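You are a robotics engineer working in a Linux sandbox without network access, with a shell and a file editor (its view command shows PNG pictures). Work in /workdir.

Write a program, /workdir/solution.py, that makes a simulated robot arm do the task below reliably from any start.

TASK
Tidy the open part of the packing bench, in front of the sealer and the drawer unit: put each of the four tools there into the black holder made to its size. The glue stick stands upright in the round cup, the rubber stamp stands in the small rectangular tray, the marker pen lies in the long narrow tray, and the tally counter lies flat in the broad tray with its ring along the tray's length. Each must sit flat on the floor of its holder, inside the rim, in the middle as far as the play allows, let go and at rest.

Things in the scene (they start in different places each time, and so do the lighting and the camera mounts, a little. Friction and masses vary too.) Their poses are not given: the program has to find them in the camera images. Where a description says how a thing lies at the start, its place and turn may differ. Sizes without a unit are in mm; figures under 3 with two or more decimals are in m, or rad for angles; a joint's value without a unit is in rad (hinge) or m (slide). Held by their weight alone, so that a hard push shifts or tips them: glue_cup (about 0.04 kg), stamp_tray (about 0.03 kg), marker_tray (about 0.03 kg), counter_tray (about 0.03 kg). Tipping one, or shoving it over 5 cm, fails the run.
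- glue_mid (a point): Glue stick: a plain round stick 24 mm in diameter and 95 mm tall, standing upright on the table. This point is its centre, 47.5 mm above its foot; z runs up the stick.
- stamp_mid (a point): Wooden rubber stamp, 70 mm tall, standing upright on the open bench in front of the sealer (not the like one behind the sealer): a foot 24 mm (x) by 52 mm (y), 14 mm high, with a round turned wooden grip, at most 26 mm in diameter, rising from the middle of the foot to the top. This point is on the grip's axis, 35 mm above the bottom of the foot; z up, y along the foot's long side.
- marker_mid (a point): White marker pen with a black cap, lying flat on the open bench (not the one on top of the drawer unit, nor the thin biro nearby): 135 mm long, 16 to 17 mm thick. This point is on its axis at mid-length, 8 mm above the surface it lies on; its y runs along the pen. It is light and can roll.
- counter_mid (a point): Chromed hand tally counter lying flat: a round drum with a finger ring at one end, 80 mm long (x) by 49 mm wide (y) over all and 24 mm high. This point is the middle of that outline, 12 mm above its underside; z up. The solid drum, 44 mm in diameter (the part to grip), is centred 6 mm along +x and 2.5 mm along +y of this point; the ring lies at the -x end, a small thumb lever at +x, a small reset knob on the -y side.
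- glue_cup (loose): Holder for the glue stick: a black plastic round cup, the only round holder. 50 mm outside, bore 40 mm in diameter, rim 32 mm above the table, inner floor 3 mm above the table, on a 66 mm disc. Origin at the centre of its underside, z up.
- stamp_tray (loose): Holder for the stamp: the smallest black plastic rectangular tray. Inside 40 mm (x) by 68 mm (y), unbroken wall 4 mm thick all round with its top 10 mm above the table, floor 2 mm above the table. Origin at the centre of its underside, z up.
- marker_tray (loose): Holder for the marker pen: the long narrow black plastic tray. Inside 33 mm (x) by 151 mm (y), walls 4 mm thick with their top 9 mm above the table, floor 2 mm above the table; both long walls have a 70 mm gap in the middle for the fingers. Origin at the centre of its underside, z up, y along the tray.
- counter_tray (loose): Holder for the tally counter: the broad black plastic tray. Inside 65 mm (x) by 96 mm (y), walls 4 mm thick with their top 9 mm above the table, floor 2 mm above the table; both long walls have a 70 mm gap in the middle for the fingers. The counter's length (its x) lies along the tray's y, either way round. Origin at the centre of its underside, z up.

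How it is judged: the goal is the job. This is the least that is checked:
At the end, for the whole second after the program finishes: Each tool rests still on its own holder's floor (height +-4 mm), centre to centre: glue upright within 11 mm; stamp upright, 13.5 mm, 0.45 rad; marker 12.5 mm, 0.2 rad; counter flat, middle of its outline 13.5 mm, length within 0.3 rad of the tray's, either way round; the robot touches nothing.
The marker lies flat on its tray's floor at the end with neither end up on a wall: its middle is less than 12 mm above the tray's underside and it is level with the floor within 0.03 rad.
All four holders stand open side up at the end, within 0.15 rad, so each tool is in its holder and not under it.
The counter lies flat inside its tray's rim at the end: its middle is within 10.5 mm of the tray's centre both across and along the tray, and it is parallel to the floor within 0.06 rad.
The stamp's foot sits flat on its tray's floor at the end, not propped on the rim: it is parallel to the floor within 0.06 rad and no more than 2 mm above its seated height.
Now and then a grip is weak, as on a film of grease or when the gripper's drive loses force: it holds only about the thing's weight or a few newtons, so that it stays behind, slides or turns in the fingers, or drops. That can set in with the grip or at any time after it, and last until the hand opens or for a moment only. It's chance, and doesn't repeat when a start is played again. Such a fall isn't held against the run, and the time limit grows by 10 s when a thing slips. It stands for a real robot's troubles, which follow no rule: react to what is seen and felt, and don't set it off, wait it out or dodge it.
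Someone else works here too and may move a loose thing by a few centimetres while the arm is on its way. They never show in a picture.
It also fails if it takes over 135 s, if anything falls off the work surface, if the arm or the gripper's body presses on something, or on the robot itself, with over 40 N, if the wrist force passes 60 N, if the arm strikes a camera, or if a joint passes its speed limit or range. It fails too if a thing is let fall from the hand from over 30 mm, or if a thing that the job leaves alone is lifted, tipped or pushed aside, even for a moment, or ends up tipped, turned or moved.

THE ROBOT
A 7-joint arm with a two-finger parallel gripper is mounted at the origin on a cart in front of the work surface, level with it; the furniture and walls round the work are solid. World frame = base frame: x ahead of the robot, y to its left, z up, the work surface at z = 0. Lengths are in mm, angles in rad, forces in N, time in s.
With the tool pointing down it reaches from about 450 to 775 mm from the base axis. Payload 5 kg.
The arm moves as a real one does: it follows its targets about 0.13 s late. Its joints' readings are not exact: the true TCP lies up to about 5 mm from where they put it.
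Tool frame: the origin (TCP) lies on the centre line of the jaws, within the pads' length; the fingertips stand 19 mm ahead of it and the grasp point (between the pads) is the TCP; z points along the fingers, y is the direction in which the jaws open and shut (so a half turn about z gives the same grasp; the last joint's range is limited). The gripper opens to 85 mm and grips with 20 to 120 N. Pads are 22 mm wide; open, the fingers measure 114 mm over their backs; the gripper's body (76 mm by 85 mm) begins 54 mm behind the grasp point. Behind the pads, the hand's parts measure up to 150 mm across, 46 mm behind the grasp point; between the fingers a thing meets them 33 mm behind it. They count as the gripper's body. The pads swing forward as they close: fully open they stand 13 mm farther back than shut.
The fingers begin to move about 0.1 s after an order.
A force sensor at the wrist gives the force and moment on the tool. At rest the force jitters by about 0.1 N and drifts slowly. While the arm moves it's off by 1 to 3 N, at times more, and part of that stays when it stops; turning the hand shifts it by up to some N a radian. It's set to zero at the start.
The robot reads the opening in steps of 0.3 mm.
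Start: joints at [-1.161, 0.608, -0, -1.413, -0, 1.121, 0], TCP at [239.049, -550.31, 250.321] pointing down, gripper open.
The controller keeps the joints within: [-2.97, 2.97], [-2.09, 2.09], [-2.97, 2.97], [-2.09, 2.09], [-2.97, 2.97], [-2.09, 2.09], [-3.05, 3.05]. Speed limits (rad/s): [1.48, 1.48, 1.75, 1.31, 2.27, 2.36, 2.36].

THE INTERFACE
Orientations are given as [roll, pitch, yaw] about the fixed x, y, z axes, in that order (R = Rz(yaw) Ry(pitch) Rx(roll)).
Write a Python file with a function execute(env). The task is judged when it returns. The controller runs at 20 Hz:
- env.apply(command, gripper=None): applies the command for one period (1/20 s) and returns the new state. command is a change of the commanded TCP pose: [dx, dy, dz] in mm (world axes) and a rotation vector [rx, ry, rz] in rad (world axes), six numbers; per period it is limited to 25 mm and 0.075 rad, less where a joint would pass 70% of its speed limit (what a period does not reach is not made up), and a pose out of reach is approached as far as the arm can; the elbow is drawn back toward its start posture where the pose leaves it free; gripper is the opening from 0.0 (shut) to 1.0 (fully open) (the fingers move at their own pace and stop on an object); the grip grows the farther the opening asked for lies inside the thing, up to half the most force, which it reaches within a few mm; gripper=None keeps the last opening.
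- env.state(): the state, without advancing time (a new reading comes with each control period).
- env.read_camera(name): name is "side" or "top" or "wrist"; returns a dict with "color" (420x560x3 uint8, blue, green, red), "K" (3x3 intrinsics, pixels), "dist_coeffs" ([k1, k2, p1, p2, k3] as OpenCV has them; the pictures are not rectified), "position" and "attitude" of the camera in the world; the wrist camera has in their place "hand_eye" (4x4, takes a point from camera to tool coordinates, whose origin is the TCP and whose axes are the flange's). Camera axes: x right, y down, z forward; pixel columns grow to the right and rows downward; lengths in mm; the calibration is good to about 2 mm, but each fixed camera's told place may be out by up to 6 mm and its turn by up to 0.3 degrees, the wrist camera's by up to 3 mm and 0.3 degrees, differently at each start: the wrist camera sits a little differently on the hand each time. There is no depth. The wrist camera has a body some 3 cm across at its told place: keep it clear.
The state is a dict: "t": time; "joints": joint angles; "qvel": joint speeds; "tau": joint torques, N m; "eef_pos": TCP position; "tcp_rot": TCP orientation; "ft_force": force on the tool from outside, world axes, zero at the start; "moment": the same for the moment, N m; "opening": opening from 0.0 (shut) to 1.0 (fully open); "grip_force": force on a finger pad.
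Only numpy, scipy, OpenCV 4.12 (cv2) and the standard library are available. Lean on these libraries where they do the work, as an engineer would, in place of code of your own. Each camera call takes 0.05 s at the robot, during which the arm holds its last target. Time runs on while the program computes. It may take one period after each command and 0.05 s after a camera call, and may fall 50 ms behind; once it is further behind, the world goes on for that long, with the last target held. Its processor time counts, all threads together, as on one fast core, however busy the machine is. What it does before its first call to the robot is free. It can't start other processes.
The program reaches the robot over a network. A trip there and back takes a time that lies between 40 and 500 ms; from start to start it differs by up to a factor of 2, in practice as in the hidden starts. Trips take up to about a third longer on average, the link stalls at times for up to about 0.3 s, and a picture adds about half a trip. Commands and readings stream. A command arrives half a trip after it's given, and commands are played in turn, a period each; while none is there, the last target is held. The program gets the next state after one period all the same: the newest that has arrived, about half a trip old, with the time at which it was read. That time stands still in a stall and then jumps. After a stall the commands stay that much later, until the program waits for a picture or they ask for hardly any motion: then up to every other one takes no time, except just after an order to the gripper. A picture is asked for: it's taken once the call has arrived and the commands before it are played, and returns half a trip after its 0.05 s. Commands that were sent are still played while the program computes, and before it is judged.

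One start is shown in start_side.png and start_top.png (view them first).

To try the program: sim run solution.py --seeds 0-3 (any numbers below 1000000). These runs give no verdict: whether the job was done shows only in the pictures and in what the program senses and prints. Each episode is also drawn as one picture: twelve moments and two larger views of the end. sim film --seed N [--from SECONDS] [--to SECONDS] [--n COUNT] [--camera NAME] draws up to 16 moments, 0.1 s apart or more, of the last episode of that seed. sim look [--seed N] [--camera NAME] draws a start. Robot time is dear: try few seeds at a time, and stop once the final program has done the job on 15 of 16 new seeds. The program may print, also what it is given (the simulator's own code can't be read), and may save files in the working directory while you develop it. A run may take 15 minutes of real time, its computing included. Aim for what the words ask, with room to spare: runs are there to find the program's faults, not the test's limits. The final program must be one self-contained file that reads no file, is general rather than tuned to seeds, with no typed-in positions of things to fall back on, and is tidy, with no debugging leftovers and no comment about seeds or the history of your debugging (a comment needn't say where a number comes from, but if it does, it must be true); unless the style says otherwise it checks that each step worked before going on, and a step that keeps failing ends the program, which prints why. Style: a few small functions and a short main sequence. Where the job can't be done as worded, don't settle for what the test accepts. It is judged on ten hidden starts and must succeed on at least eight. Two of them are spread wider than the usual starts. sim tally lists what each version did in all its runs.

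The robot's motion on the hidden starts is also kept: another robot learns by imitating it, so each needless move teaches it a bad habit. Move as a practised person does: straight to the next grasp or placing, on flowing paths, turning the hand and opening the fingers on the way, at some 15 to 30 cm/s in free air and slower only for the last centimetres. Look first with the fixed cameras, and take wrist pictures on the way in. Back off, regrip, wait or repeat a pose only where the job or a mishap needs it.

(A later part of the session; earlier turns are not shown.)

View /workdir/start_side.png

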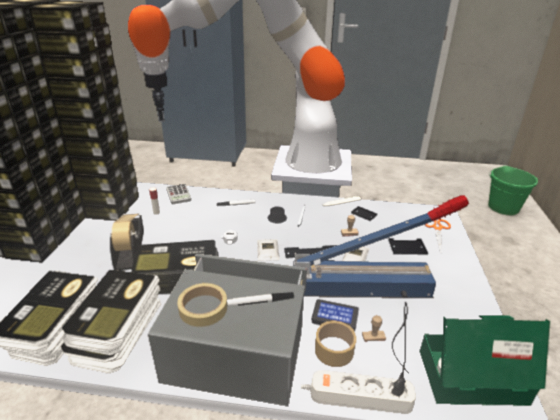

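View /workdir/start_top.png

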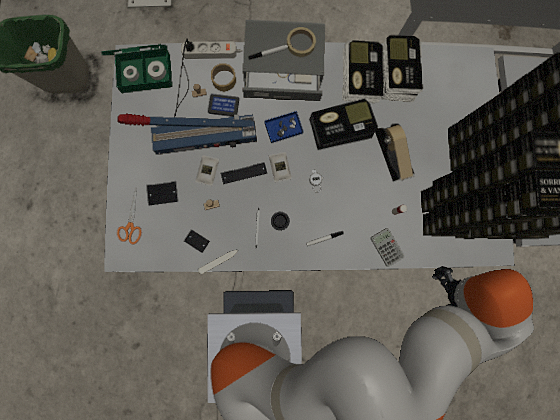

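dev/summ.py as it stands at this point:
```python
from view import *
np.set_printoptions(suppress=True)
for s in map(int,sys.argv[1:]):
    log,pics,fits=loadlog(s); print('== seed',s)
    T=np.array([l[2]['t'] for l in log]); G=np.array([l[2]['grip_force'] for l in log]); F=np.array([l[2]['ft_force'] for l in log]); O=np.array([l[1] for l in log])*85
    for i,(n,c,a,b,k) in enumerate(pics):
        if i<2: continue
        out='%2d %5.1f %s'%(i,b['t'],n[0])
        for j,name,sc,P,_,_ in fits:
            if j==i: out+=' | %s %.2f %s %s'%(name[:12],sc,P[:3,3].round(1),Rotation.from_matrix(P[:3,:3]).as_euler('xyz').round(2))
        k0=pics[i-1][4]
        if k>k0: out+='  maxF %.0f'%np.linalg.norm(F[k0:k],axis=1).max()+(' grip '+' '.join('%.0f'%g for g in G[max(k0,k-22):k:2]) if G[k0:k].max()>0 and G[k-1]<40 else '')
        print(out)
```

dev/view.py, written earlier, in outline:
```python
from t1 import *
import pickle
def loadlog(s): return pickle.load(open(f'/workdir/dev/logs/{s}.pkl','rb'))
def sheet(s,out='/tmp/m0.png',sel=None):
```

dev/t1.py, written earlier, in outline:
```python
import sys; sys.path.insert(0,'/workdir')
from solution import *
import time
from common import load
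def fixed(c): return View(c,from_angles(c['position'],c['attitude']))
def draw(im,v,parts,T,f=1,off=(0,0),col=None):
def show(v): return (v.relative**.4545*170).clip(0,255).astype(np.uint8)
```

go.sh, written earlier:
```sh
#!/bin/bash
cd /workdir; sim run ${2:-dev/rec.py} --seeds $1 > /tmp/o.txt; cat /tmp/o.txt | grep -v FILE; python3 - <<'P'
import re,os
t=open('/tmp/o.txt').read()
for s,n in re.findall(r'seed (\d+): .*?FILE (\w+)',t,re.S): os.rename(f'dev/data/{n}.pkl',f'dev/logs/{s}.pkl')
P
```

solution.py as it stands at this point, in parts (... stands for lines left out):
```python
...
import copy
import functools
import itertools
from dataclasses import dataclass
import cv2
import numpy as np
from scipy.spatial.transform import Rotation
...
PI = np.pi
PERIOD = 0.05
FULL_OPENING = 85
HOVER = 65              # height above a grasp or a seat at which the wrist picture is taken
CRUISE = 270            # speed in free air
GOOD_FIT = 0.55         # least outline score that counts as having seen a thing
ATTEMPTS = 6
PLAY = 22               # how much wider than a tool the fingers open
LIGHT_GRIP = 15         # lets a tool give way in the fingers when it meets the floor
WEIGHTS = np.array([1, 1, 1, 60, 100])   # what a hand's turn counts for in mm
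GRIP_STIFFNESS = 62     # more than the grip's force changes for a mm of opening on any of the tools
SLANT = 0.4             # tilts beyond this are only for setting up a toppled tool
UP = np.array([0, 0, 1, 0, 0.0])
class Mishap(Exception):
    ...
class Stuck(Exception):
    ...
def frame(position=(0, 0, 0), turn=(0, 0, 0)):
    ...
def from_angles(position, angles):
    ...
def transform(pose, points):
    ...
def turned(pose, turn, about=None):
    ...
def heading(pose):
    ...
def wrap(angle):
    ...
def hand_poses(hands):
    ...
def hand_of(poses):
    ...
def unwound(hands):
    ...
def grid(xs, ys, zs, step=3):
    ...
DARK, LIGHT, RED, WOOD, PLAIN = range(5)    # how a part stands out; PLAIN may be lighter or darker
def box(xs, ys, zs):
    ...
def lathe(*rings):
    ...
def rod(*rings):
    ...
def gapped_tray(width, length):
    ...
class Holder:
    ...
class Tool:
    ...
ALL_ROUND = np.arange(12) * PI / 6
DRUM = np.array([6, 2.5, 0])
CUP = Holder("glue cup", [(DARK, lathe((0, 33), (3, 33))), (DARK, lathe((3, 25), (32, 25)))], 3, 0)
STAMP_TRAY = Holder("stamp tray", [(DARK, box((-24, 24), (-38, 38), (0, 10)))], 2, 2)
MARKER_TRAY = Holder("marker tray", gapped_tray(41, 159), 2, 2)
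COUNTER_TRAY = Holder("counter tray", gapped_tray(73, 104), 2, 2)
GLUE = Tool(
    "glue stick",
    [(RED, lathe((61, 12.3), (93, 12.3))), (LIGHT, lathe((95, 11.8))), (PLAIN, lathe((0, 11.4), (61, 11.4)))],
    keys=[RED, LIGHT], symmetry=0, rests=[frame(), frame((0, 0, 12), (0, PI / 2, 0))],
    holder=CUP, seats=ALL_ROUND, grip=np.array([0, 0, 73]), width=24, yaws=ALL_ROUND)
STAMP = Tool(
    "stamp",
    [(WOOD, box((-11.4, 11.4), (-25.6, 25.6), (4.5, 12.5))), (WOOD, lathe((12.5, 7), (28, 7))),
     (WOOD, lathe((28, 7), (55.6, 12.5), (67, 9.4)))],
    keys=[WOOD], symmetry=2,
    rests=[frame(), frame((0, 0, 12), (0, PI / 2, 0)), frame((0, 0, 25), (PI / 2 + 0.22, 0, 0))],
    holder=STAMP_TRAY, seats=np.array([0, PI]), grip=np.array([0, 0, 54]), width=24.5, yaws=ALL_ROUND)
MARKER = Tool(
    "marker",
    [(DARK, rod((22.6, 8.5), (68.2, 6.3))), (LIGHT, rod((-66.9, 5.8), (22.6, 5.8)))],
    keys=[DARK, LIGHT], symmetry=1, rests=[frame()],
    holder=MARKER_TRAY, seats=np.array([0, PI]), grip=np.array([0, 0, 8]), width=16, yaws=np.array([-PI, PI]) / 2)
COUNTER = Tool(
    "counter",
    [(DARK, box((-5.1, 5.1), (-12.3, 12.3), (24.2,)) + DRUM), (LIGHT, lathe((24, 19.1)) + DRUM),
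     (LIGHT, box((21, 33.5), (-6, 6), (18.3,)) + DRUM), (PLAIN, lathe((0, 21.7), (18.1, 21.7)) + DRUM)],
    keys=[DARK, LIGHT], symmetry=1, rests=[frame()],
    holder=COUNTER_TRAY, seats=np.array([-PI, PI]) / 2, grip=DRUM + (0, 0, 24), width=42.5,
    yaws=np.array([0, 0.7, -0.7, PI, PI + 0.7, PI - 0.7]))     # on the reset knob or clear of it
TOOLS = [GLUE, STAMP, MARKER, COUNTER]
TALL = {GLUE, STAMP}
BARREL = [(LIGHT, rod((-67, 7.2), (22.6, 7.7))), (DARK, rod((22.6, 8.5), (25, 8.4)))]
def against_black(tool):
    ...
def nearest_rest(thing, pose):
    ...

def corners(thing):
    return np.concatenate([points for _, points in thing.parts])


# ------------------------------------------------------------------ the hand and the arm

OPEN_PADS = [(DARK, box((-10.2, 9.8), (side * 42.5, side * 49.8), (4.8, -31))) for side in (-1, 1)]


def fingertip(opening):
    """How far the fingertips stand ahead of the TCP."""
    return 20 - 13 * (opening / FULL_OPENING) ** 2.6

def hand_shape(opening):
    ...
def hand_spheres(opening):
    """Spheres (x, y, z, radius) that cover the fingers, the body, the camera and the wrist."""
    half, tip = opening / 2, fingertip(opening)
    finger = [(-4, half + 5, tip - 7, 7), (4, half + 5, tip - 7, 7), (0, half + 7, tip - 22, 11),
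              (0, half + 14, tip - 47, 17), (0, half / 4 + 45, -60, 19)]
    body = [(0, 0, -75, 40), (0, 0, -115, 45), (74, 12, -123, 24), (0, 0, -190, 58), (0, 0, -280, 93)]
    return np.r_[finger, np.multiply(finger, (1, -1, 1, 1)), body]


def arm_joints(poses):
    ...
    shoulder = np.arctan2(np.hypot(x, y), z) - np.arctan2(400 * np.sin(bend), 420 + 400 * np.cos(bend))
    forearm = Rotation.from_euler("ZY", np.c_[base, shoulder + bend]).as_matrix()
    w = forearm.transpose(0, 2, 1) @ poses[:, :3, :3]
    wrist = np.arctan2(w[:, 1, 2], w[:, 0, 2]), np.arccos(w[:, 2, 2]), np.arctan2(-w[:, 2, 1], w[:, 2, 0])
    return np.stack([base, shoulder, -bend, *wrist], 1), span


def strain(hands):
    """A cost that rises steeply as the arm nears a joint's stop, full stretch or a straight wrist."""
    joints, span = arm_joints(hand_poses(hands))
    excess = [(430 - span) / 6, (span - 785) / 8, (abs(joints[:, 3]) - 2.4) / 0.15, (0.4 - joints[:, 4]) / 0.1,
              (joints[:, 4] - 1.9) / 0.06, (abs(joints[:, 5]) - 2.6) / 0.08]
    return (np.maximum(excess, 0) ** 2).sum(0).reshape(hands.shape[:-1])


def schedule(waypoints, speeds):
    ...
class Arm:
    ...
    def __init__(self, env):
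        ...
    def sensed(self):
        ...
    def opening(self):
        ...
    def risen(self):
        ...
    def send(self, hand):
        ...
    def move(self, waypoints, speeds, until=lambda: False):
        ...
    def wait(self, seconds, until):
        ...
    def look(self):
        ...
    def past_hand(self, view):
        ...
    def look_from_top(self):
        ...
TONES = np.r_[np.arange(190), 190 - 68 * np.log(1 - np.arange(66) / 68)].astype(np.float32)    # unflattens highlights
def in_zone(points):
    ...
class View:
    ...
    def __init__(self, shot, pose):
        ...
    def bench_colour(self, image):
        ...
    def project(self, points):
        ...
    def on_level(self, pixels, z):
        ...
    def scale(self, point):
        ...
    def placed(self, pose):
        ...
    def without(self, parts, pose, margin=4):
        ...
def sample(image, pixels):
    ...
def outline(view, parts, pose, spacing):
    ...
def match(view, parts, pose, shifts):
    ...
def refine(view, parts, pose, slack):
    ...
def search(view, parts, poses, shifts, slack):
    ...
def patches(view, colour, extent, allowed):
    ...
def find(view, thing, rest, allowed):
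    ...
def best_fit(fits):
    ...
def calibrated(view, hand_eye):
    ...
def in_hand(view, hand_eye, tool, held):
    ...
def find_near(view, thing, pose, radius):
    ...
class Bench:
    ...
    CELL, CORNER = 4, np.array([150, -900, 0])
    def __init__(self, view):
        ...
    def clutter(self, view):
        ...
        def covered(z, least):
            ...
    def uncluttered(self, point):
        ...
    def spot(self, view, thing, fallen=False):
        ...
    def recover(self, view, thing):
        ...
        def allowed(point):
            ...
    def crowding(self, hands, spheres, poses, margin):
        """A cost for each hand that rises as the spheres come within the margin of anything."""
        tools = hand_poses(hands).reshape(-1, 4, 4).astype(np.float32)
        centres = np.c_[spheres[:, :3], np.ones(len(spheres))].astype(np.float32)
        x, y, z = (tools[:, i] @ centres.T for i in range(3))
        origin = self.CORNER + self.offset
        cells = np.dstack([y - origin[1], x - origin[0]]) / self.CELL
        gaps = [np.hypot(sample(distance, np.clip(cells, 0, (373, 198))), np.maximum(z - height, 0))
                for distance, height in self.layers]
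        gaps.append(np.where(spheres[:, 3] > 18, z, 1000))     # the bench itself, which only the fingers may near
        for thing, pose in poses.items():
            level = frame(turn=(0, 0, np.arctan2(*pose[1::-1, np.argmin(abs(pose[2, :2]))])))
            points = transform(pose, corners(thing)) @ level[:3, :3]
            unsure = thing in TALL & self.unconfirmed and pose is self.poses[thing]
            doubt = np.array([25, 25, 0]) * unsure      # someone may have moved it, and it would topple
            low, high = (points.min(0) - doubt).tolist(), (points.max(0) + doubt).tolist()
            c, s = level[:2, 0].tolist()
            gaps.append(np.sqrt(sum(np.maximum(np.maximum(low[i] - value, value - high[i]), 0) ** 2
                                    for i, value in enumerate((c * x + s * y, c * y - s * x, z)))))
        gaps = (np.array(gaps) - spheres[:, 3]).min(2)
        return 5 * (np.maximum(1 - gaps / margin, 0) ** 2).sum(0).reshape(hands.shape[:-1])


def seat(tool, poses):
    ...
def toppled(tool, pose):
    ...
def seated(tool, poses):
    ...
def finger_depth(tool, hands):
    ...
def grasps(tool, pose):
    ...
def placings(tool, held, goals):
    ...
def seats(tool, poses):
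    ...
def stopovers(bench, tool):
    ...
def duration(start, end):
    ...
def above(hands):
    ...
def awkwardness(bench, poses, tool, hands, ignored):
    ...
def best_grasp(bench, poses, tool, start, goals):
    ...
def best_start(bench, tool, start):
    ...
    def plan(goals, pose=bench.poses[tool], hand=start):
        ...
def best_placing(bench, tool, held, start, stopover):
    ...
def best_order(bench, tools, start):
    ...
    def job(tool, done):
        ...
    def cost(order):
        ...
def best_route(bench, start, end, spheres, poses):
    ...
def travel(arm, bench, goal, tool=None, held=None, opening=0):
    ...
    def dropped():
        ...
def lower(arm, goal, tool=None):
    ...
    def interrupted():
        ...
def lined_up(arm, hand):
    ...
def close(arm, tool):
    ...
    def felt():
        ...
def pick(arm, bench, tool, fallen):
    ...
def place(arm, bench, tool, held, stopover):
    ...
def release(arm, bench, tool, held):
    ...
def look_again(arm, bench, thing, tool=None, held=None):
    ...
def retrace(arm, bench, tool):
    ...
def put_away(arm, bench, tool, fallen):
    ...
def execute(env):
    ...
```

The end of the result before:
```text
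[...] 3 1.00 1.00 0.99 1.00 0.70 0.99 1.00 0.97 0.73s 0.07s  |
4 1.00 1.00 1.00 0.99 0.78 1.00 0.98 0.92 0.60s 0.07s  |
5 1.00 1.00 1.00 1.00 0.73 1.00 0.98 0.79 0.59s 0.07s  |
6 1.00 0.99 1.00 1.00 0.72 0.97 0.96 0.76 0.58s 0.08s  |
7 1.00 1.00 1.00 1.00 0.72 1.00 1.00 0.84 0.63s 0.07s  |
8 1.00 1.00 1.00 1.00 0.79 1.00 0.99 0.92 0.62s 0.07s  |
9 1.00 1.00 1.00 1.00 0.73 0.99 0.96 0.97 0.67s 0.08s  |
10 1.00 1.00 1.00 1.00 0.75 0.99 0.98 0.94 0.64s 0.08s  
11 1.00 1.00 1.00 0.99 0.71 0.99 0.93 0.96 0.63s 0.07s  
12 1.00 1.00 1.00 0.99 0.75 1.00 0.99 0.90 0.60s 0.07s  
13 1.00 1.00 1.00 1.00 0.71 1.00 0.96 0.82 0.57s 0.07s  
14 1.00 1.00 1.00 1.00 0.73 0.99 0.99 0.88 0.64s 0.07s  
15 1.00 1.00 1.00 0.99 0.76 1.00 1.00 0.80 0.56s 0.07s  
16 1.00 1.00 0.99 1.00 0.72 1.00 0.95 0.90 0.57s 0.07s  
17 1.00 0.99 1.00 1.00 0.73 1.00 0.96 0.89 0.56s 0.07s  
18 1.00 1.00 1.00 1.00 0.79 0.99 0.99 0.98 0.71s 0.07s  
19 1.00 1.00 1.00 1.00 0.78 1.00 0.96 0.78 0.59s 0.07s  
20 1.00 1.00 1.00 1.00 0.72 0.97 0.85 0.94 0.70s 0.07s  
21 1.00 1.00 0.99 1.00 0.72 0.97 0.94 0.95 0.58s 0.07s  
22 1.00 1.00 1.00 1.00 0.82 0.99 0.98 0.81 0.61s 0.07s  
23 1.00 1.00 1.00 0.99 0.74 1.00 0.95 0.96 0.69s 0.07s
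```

```bash
cd /workdir && dev/go.sh 100; cd dev; python3 summ.py 100 | cut -c1-260; python3 view.py 100 "[2,3,4]" >/dev/null
```

View /tmp/m0.png

```text
seed 100: stopped at 3.76 s: the arm or the gripper's body pressed on something with over 40 N (arm wrist1 on carton_stack_c2) (3.76 s, 0.42 s of it while the program computed)
  peaks (forces smoothed over 0.04 s; joint_speed as a share of its limit): {'wrist_N': 1.48, 'joint_speed': 0.45}
  printed:
seed 100 drawn, picture: /workdir/pics/film_58_100.png
1 run
== seed 100
Traceback (most recent call last):
  File "/workdir/dev/view.py", line 30, in <module>
    else: sheet(int(sys.argv[1]),sel=eval(sys.argv[2]) if len(sys.argv)>2 else None)
          ~~~~~^^^^^^^^^^^^^^^^^^^^^^^^^^^^^^^^^^^^^^^^^^^^^^^^^^^^^^^^^^^^^^^^^^^^^
  File "/workdir/dev/view.py", line 22, in sheet
    cv2.imwrite(out,np.vstack([np.hstack(ims[i:i+3]) for i in range(0,len(ims),3)]))
                    ~~~~~~~~~^^^^^^^^^^^^^^^^^^^^^^^^^^^^^^^^^^^^^^^^^^^^^^^^^^^^^^
ValueError: need at least one array to concatenate
```

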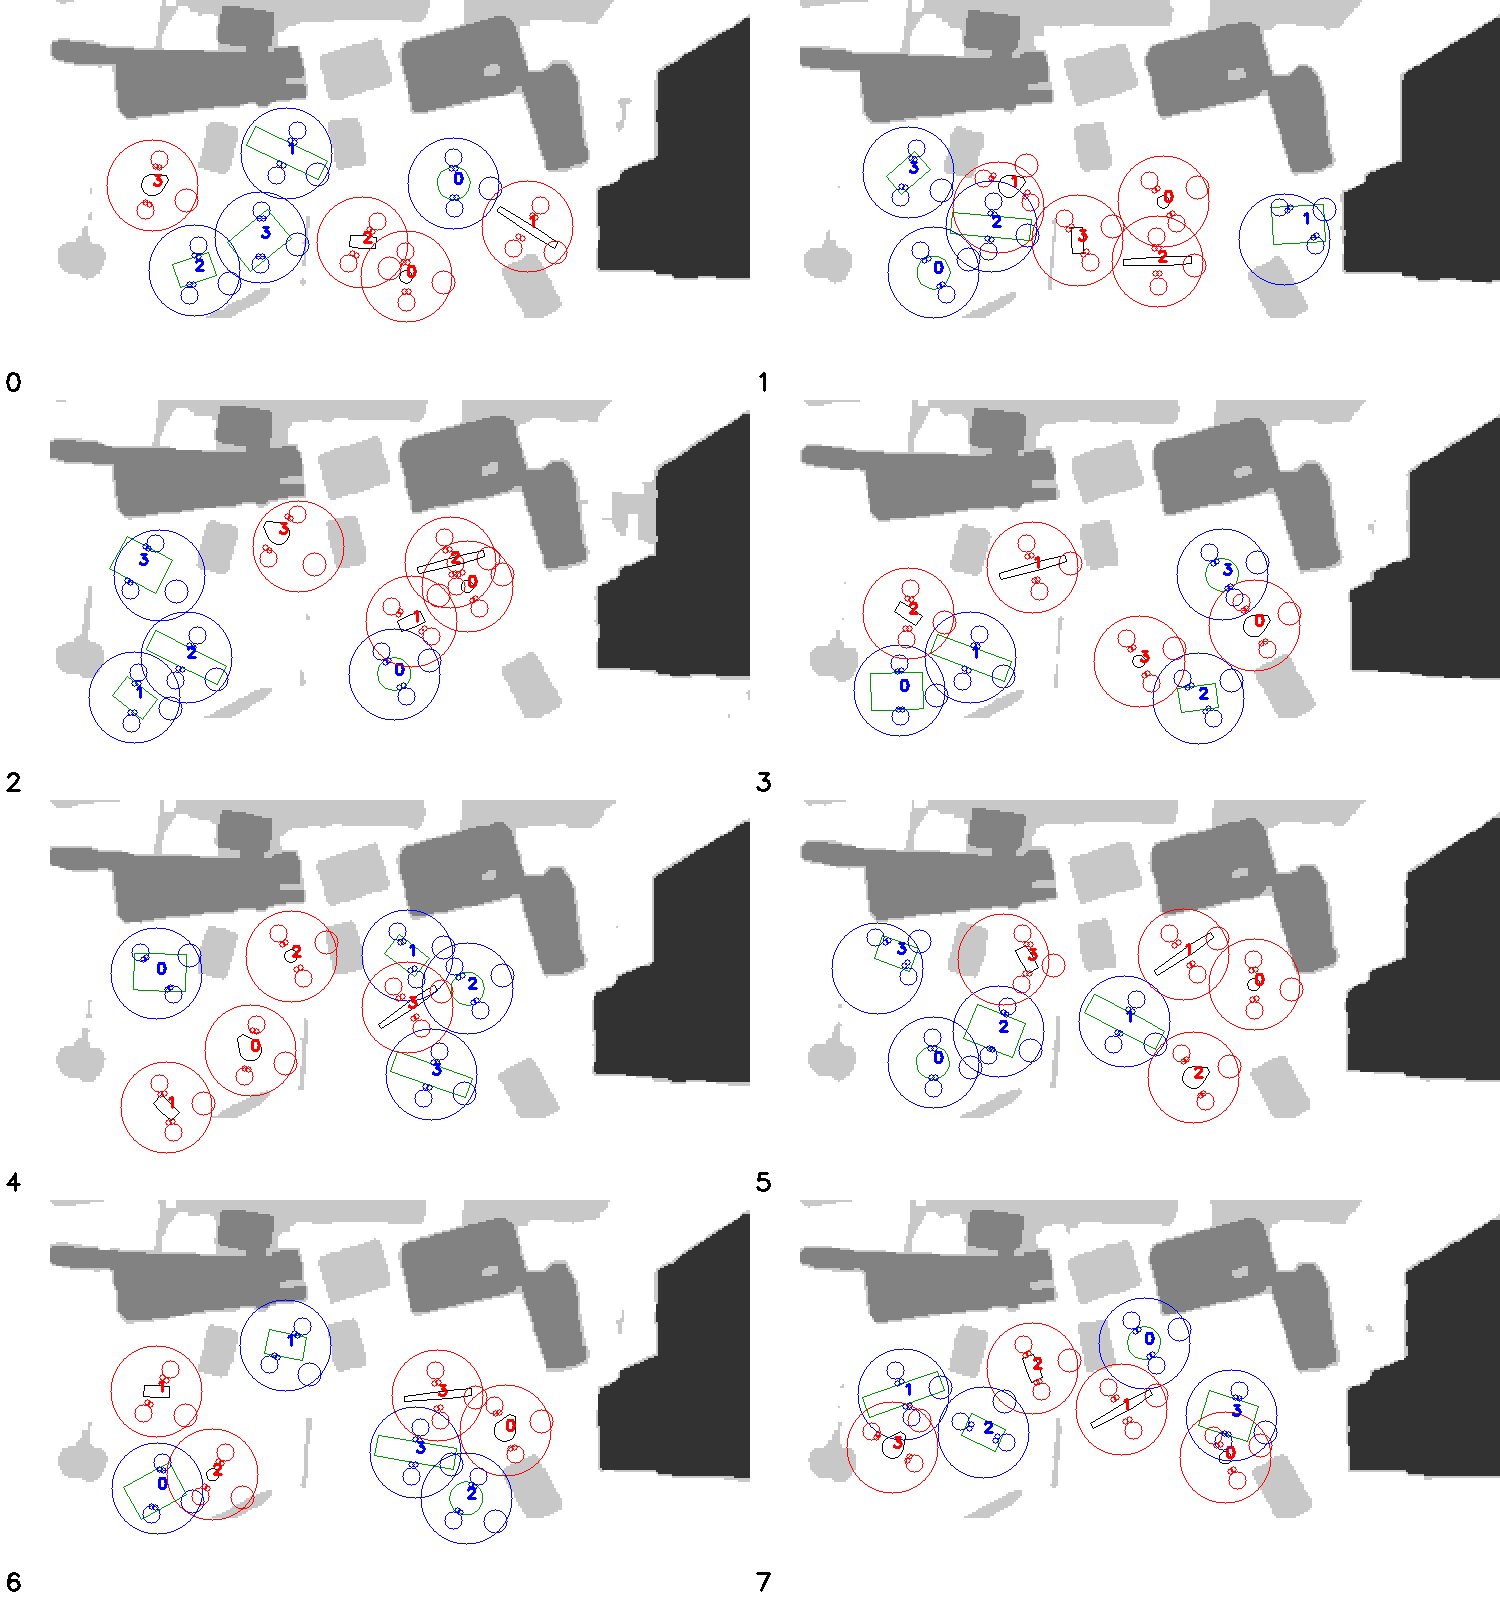

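```bash
cd /workdir/dev; cat > t17.py <<'P'
from view import *
import solution as S
np.set_printoptions(suppress=True,precision=2,linewidth=220)
log,pics,fits=loadlog(100); print(len(pics),len(log)); pickle.dump({'top':pics[1][1]},open('starts/100.pkl','wb'))
def gaps(b,hands,sph):
    c=np.einsum('nij,sj->nsi',hand_poses(hands)[:,:3],np.c_[sph[:,:3],np.ones(len(sph))]); o=b.CORNER+b.offset
    cells=np.dstack([c[...,1]-o[1],c[...,0]-o[0]])/4
    return [(np.hypot(sample(d,np.clip(cells,0,(373,198))),np.maximum(c[...,2]-h,0))-sph[:,3]).min(1) for d,h in b.layers]
if __name__=='__main__':
  b=Bench(fixed(pics[1][1])); start=np.array([239,-550,250,-1.161,0]); h,_=best_start(b,GLUE,start); print(h)
  r=best_route(b,start,above(h),hand_spheres(85),b.poses); print(np.c_[r,gaps(b,r,hand_spheres(85))[2],strain(r)])
  print([ (round(l[2]['t'],2),l[2]['eef_pos'].round(),l[2]['joints'].round(2)) for l in log[-3:]])
P
python3 t17.py; cd ..; sim film --seed 100 --from 1.5 --to 3.8 --n 4 --camera top
```

```text
2 55
[ 460.04 -550.8    73.      1.5    -0.17]
[[ 239.   -550.    250.     -1.16    0.     89.36    0.  ]
 [ 234.84 -537.88  252.2    -1.12   -0.     96.3     0.  ]
 [ 232.83 -526.82  253.3    -1.06   -0.01   99.72    0.  ]
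 [ 232.83 -516.81  253.37   -0.98   -0.01  102.54    0.  ]
 [ 234.71 -507.87  252.48   -0.89   -0.02  104.8     0.  ]
 [ 238.33 -499.99  250.7    -0.79   -0.02  104.67    0.  ]
 [ 243.57 -493.17  248.1    -0.67   -0.03  102.48    0.  ]
 [ 250.28 -487.4   244.74   -0.55   -0.04   98.43    0.  ]
 [ 258.33 -482.69  240.7    -0.41   -0.05   92.85    0.  ]
 [ 267.59 -479.04  236.03   -0.27   -0.06   86.27    0.  ]
 [ 277.93 -476.45  230.81   -0.13   -0.07   81.79    0.  ]
 [ 289.2  -474.91  225.12    0.02   -0.08   76.73    0.  ]
 [ 301.28 -474.43  219.      0.17   -0.09   71.28    0.  ]
 [ 314.02 -475.    212.54    0.32   -0.09   66.21    0.  ]
 [ 327.3  -476.63  205.8     0.47   -0.1    66.67    0.  ]
 [ 340.99 -479.31  198.84    0.61   -0.11   66.37    0.  ]
 [ 354.94 -483.04  191.75    0.75   -0.12   65.18    0.  ]
 [ 369.02 -487.83  184.58    0.88   -0.13   62.89    0.  ]
 [ 383.1  -493.67  177.4     1.01   -0.14   59.36    0.  ]
 [ 397.05 -500.57  170.28    1.13   -0.15   55.25    0.  ]
 [ 410.73 -508.51  163.3     1.23   -0.15   50.62    0.  ]
 [ 424.   -517.51  156.51    1.32   -0.16   44.38    0.  ]
 [ 436.73 -527.56  149.98    1.4    -0.16   36.25    0.  ]
 [ 448.79 -538.65  143.79    1.46   -0.17   26.62    0.  ]
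 [ 460.04 -550.8   138.      1.5    -0.17   15.5     0.  ]]
[(3.47, array([ 442., -533.,  148.]), array([-1.  ,  0.89,  0.31, -1.25, -0.45,  0.97, -1.98])), (3.53, array([ 448., -539.,  144.]), array([-1.  ,  0.91,  0.31, -1.22, -0.45,  0.98, -2.02])), (3.58, array([ 452., -542.,  142.]), array([-0.99,  0.92,  0.3 , -1.2 , -0.45,  0.98, -2.04]))]
picture: /workdir/pics/part_1_100.png
```

View /workdir/pics/part_1_100.png

View /workdir/pics/film_58_100.png

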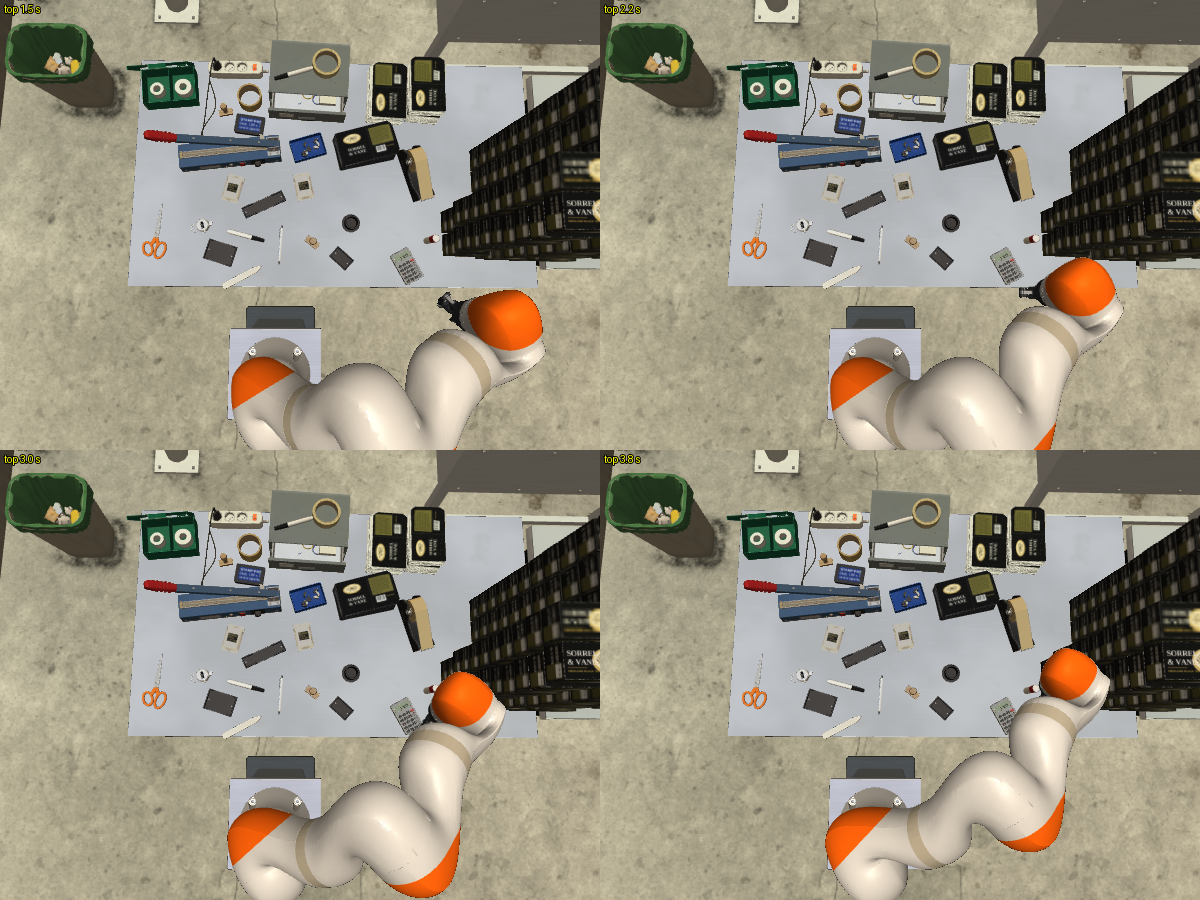

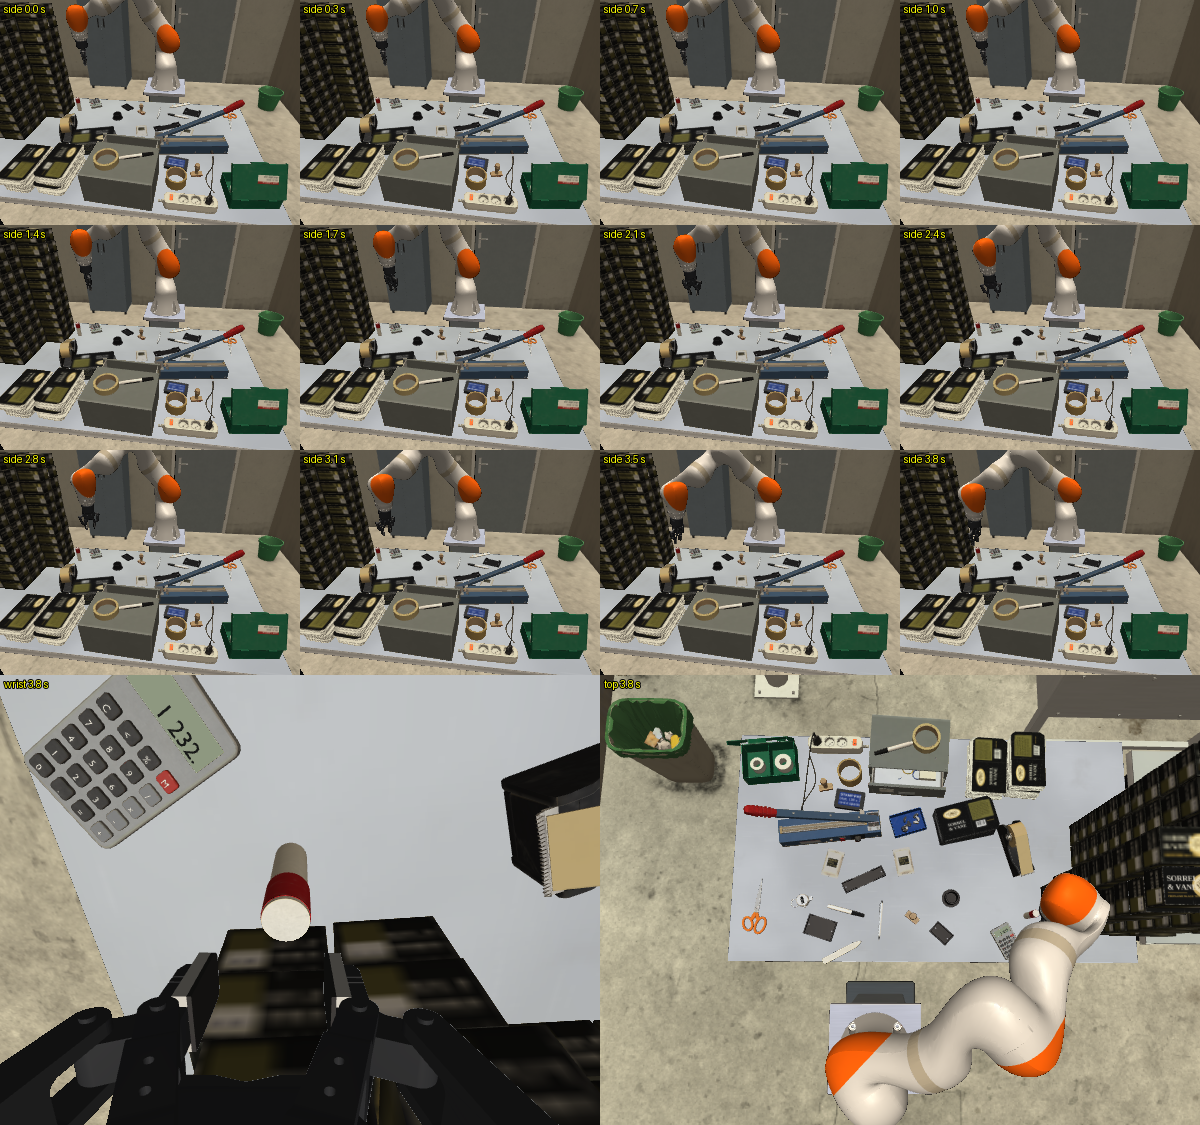

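```bash
cd /workdir/dev; cat > t18.py <<'P'
from view import *
np.set_printoptions(suppress=True,precision=2,linewidth=220)
def fk(q):
    T=np.eye(4); out=[]
    for a,ax,d in zip(q,[(0,0,1),(0,1,0),(0,0,1),(0,-1,0),(0,0,1),(0,1,0),(0,0,1)],(0,360,0,420,0,400,0)):
        T=T@frame((0,0,d))@frame(turn=a*np.array(ax)); out.append(T)
    return out
if __name__=='__main__':
  q0=[-1.161,0.608,0,-1.413,0,1.121,0]; F=fk(q0); print(F[5][:3,3],(F[6]@frame((0,0,280)))[:3,3])
  G=fk([-0.99,0.92,0.3,-1.19,-0.45,0.98,-2.05]); print(G[5][:3,3],G[5][:3,1],G[4][:3,2],(G[6]@frame((0,0,280)))[:3,3])
  L5=F[4]@frame((0,0,400)); ims=[]
  for cam in('top','side'):
    c=load(3)[cam]; v=fixed(c); im=cv2.undistort(c['color'],v.K,np.array(c['dist_coeffs'])); im=cv2.copyMakeBorder(im,100,100,100,100,0); u=v.project(L5[:3,3]).astype(int); f=4
    im=cv2.resize(im[u[1]:u[1]+200,u[0]:u[0]+200],None,fx=f,fy=f,interpolation=cv2.INTER_CUBIC); im=(255*(im/255.)**.7).astype(np.uint8)
    d=np.random.default_rng(0).normal(size=(3000,3)); d/=np.linalg.norm(d,axis=1)[:,None]
    for p,r,col in(((0,0,0),93,(0,0,255)),((0,-65,0),50,(0,255,0)),((0,-55,-70),45,(0,255,0)),((0,0,-215),68,(255,0,0))):
        h=cv2.convexHull(((v.project(transform(L5,np.array(p,float))+r*d)-u+100.5)*f).astype(np.int32)); cv2.polylines(im,[h],True,col,1)
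    ims.append(im)
  cv2.imwrite('/tmp/m1.png',np.hstack(ims))
P
python3 t18.py
```

View /tmp/m1.png

```text
[ 239.08 -550.38  530.67] [ 239.03 -550.27  250.67]
[ 457.92 -497.71  422.26] [ 0.55  0.82 -0.16] [ 0.69 -0.55 -0.48] [ 453.21 -546.74  146.63]
```

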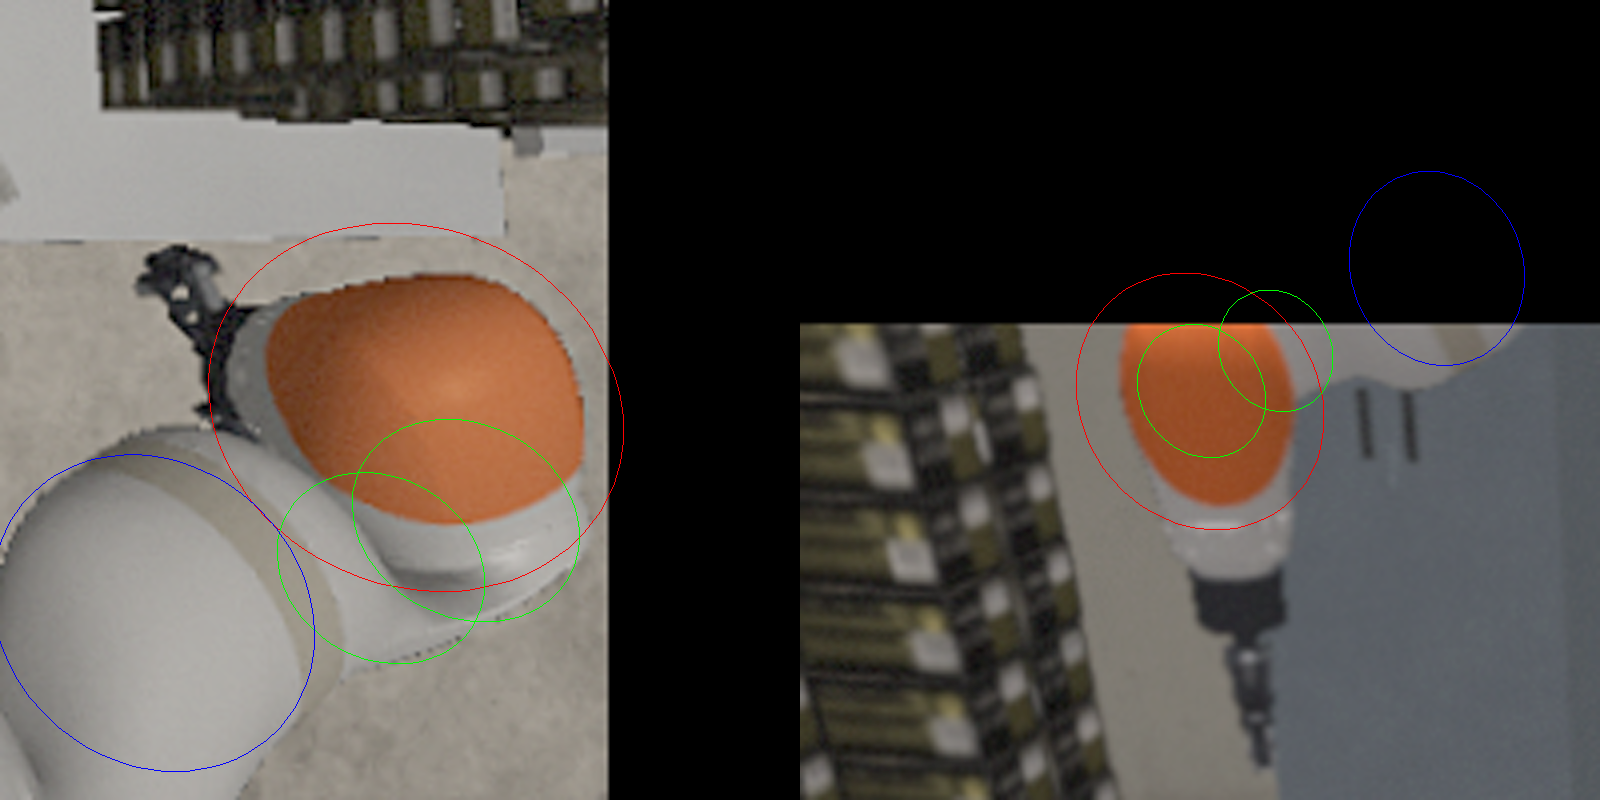

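```bash
cd /workdir && cp solution.py dev/v13.py && python3 - <<'P'
s=open('solution.py').read()
def rep(a,b):
    global s
    assert s.count(a)==1,a; s=s.replace(a,b)
rep('''(0, 0, -190, 58), (0, 0, -280, 93)]''','''(0, 0, -190, 58), (0, 0, -280, 75)]''')
rep('''def strain(hands):''','''def fork_centres(poses):
    """The middle of the fork that bulges from the wrist's right side, in the tool frame."""
    last = arm_joints(poses)[0][:, 5]
    return np.c_[-65 * np.sin(last), -65 * np.cos(last), np.full_like(last, -280)]


def strain(hands):''')
rep('''        tools = hand_poses(hands).reshape(-1, 4, 4).astype(np.float32)
        centres = np.c_[spheres[:, :3], np.ones(len(spheres))].astype(np.float32)
        x, y, z = (tools[:, i] @ centres.T for i in range(3))
''','''        tools, radii = hand_poses(hands).reshape(-1, 4, 4), np.r_[spheres[:, 3], FORK_RADIUS]
        centres = np.dstack([tools[:, :3, :3] @ spheres[:, :3].T, tools[:, :3, :3] @ fork_centres(tools)[..., None]])
        x, y, z = (centres + tools[:, :3, 3:]).transpose(1, 0, 2).astype(np.float32)
''')
rep('''        gaps.append(np.where(spheres[:, 3] > 18, z, 1000))     # the bench itself''','''        gaps[2] -= 10       # the arm is stiff and the map is some mm out: keep well off what towers
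        gaps.append(np.where(radii > 18, z, 1000))      # the bench itself''')
rep('''        gaps = (np.array(gaps) - spheres[:, 3]).min(2)''','''        gaps = (np.array(gaps) - radii).min(2)''')
rep('''OPEN_PADS = ''','''FORK_RADIUS = 56
OPEN_PADS = ''')
open('solution.py','w').write(s)
P
cd dev; cat > t19.py <<'P'
from t1 import *
from t18 import fk
import solution as S
np.set_printoptions(suppress=True,precision=2,linewidth=220)
def check():
    q=[-0.99,0.92,0,-1.19,-0.45,0.98,-1.0]; G=fk(q); T=G[6]@frame((0,0,280)); print(transform(T,fork_centres(T)[0]),G[5][:3,3]-65*G[5][:3,1])
def truegap(b,hands,opening):
    P=hand_poses(hands); sph=hand_spheres(opening).copy(); sph[-1,3]=68
    c=np.dstack([P[:,:3,:3]@sph[:,:3].T,P[:,:3,:3]@fork_centres(P)[...,None]])+P[:,:3,3:]; r=np.r_[sph[:,3],50]
    cells=np.dstack([c[:,1]-b.CORNER[1],c[:,0]-b.CORNER[0]])/4
    return [(np.hypot(sample(d,np.clip(cells,0,(373,198))),np.maximum(c[:,2]-h,0))-r).min() for d,h in b.layers[1:]]
def run(b):
    hand=np.array([239,-550,250,-1.161,0]); todo=list(TOOLS); out=[]; clear=0; T=0
    def go(goal,sph,poses,op):
        nonlocal hand,T
        r=best_route(b,hand+max(0,clear-hand[2])*UP,above(goal),sph,poses); path=schedule(np.vstack([hand,r]),np.r_[170,np.full(22,270),170,110]); T+=len(path)*.05
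        out.append((*truegap(b,path,op),*truegap(b,np.array([goal,above(goal)]),op),strain(path).max(),goal[4])); hand=goal
    while todo:
        tool=best_order(b,todo,hand)[0]; todo.remove(tool); g,_=best_start(b,tool,hand); op=tool.width+PLAY
        go(g,hand_spheres(op),b.poses,op); clear=g[2]+65; b.unconfirmed.discard(tool); held=np.linalg.inv(hand_poses(g))@b.poses[tool]
        p=best_placing(b,tool,held,hand,None); go(p,hand_spheres(tool.width),{k:v for k,v in b.poses.items() if k is not tool},op); clear=p[2]+65; b.poses[tool]=hand_poses(p)@held
    return np.array(out),T
if __name__=='__main__':
  check(); B=[]
  for s in [*range(24),100]:
    b=Bench(fixed(load(s)['top'])); B.append(copy.copy(b)); B[-1].poses=dict(b.poses); o,T=run(b)
    print(s,'path bulky/tower',o[:,:2].min(0).round(),'ends',o[:,2:4].min(0).round(),'strain %.1f'%o[:,4].max(),o[::2,5],'%.1f'%T)
  rng=np.random.default_rng(1)
  for th in ALL:
    res=[]
    for k in range(14):
        b=copy.copy(B[rng.integers(24)]); b.poses=dict(b.poses); b.unconfirmed=set(b.poses)
        for _ in range(200):
            P=frame((rng.uniform(430,530),rng.uniform(-570,-480),0),(0,0,rng.uniform(-PI,PI))); pts=transform(P,corners(th))
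            d=sample(b.layers[0][0],(np.c_[pts[:,1]+900,pts[:,0]-150]/4)[None]).min()
            if d>30 and min(np.linalg.norm((P-Q)[:2,3]) for t,Q in b.poses.items() if t is not th)>110: break
        else: continue
        b.poses[th]=P; o,T=run(b); res.append('%d:%d/%d'%(P[1,3],o[:,1].min(),o[:,3].min()))
    print(th.name,' '.join(res))
P
python3 t19.py
```

```text
[ 412.65 -522.07  384.8 ] [ 330.72 -610.57  433.32]
0 path bulky/tower [45. 66.] ends [45. 66.] strain 0.0 [0. 0. 0. 0.] 16.5
1 path bulky/tower [31. 31.] ends [31. 31.] strain 0.0 [0.   0.17 0.   0.  ] 17.8
2 path bulky/tower [17. 40.] ends [ 17. 176.] strain 0.0 [ 0.    0.   -0.17  0.  ] 18.8
3 path bulky/tower [55. 74.] ends [ 55. 104.] strain 0.0 [0. 0. 0. 0.] 17.2
4 path bulky/tower [26. 75.] ends [ 26. 172.] strain 0.1 [0. 0. 0. 0.] 16.6
5 path bulky/tower [15. 53.] ends [16. 94.] strain 0.0 [0.   0.17 0.   0.  ] 19.2
6 path bulky/tower [33. 75.] ends [33. 93.] strain 0.0 [0. 0. 0. 0.] 16.7
7 path bulky/tower [24. 70.] ends [ 24. 146.] strain 0.0 [0. 0. 0. 0.] 15.8
8 path bulky/tower [25. 85.] ends [25. 94.] strain 0.1 [-0.17  0.    0.    0.  ] 17.2
9 path bulky/tower [17. 75.] ends [ 19. 134.] strain 0.0 [ 0.   -0.17  0.    0.  ] 16.5
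10 path bulky/tower [31. 55.] ends [ 31. 173.] strain 0.0 [0. 0. 0. 0.] 18.0
11 path bulky/tower [27. 35.] ends [27. 35.] strain 0.0 [0.   0.   0.17 0.  ] 18.0
12 path bulky/tower [18. 51.] ends [18. 90.] strain 0.0 [0. 0. 0. 0.] 16.1
13 path bulky/tower [35. 35.] ends [35. 35.] strain 0.0 [0.17 0.   0.   0.  ] 16.2
14 path bulky/tower [22. 32.] ends [21. 32.] strain 0.0 [-0.17 -0.17  0.    0.  ] 18.6
15 path bulky/tower [15. 78.] ends [ 15. 174.] strain 0.0 [0. 0. 0. 0.] 15.5
16 path bulky/tower [18. 61.] ends [ 18. 159.] strain 0.0 [0. 0. 0. 0.] 17.0
17 path bulky/tower [25. 25.] ends [25. 25.] strain 0.0 [0. 0. 0. 0.] 16.3
18 path bulky/tower [86. 80.] ends [ 86. 192.] strain 0.0 [ 0.   -0.17  0.    0.  ] 17.1
19 path bulky/tower [36. 33.] ends [35. 33.] strain 0.0 [0. 0. 0. 0.] 17.7
20 path bulky/tower [20. 22.] ends [20. 22.] strain 0.0 [-0.17  0.34  0.    0.  ] 16.5
21 path bulky/tower [35. 83.] ends [ 35. 100.] strain 0.0 [ 0.   -0.34  0.    0.  ] 14.5
22 path bulky/tower [15. 86.] ends [15. 99.] strain 0.0 [0. 0. 0. 0.] 18.2
23 path bulky/tower [22. 41.] ends [22. 41.] strain 0.0 [0. 0. 0. 0.] 18.7
100 path bulky/tower [34. 34.] ends [34. 34.] strain 0.0 [-0.17  0.    0.    0.  ] 14.3
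glue cup -522:41/41 -521:33/35 -513:52/52 -514:38/38 -502:24/24 -524:33/33
stamp tray -511:51/51 -493:39/39 -486:41/41 -497:34/34 -487:46/46 -506:26/26 -521:49/49 -523:29/29 -519:16/16 -511:53/53 -506:54/54 -516:35/35
marker tray -488:33/33 -486:28/28 -481:41/41 -484:43/43 -480:33/33 -481:34/34 -481:38/38 -480:48/48
counter tray -487:45/45 -518:30/30 -506:35/35 -521:30/30
glue stick -526:31/31 -483:30/30 -534:27/27 -497:25/25 -506:34/34 -535:28/28 -501:30/30 -552:32/32 -500:31/31 -538:25/25 -538:26/26 -558:24/24
stamp -536:38/38 -535:33/33 -512:36/36 -519:52/52 -517:44/44 -528:39/39 -533:28/28 -520:47/47 -531:40/40 -487:40/40
marker -506:39/39 -523:13/13 -549:-19/-19 -552:-12/-12 -497:34/34 -491:44/44 -491:39/39 -535:6/6
counter -539:27/27 -487:47/47 -509:52/52 -482:43/43 -499:42/42 -489:35/35 -512:27/27 -550:31/31 -481:36/36
```

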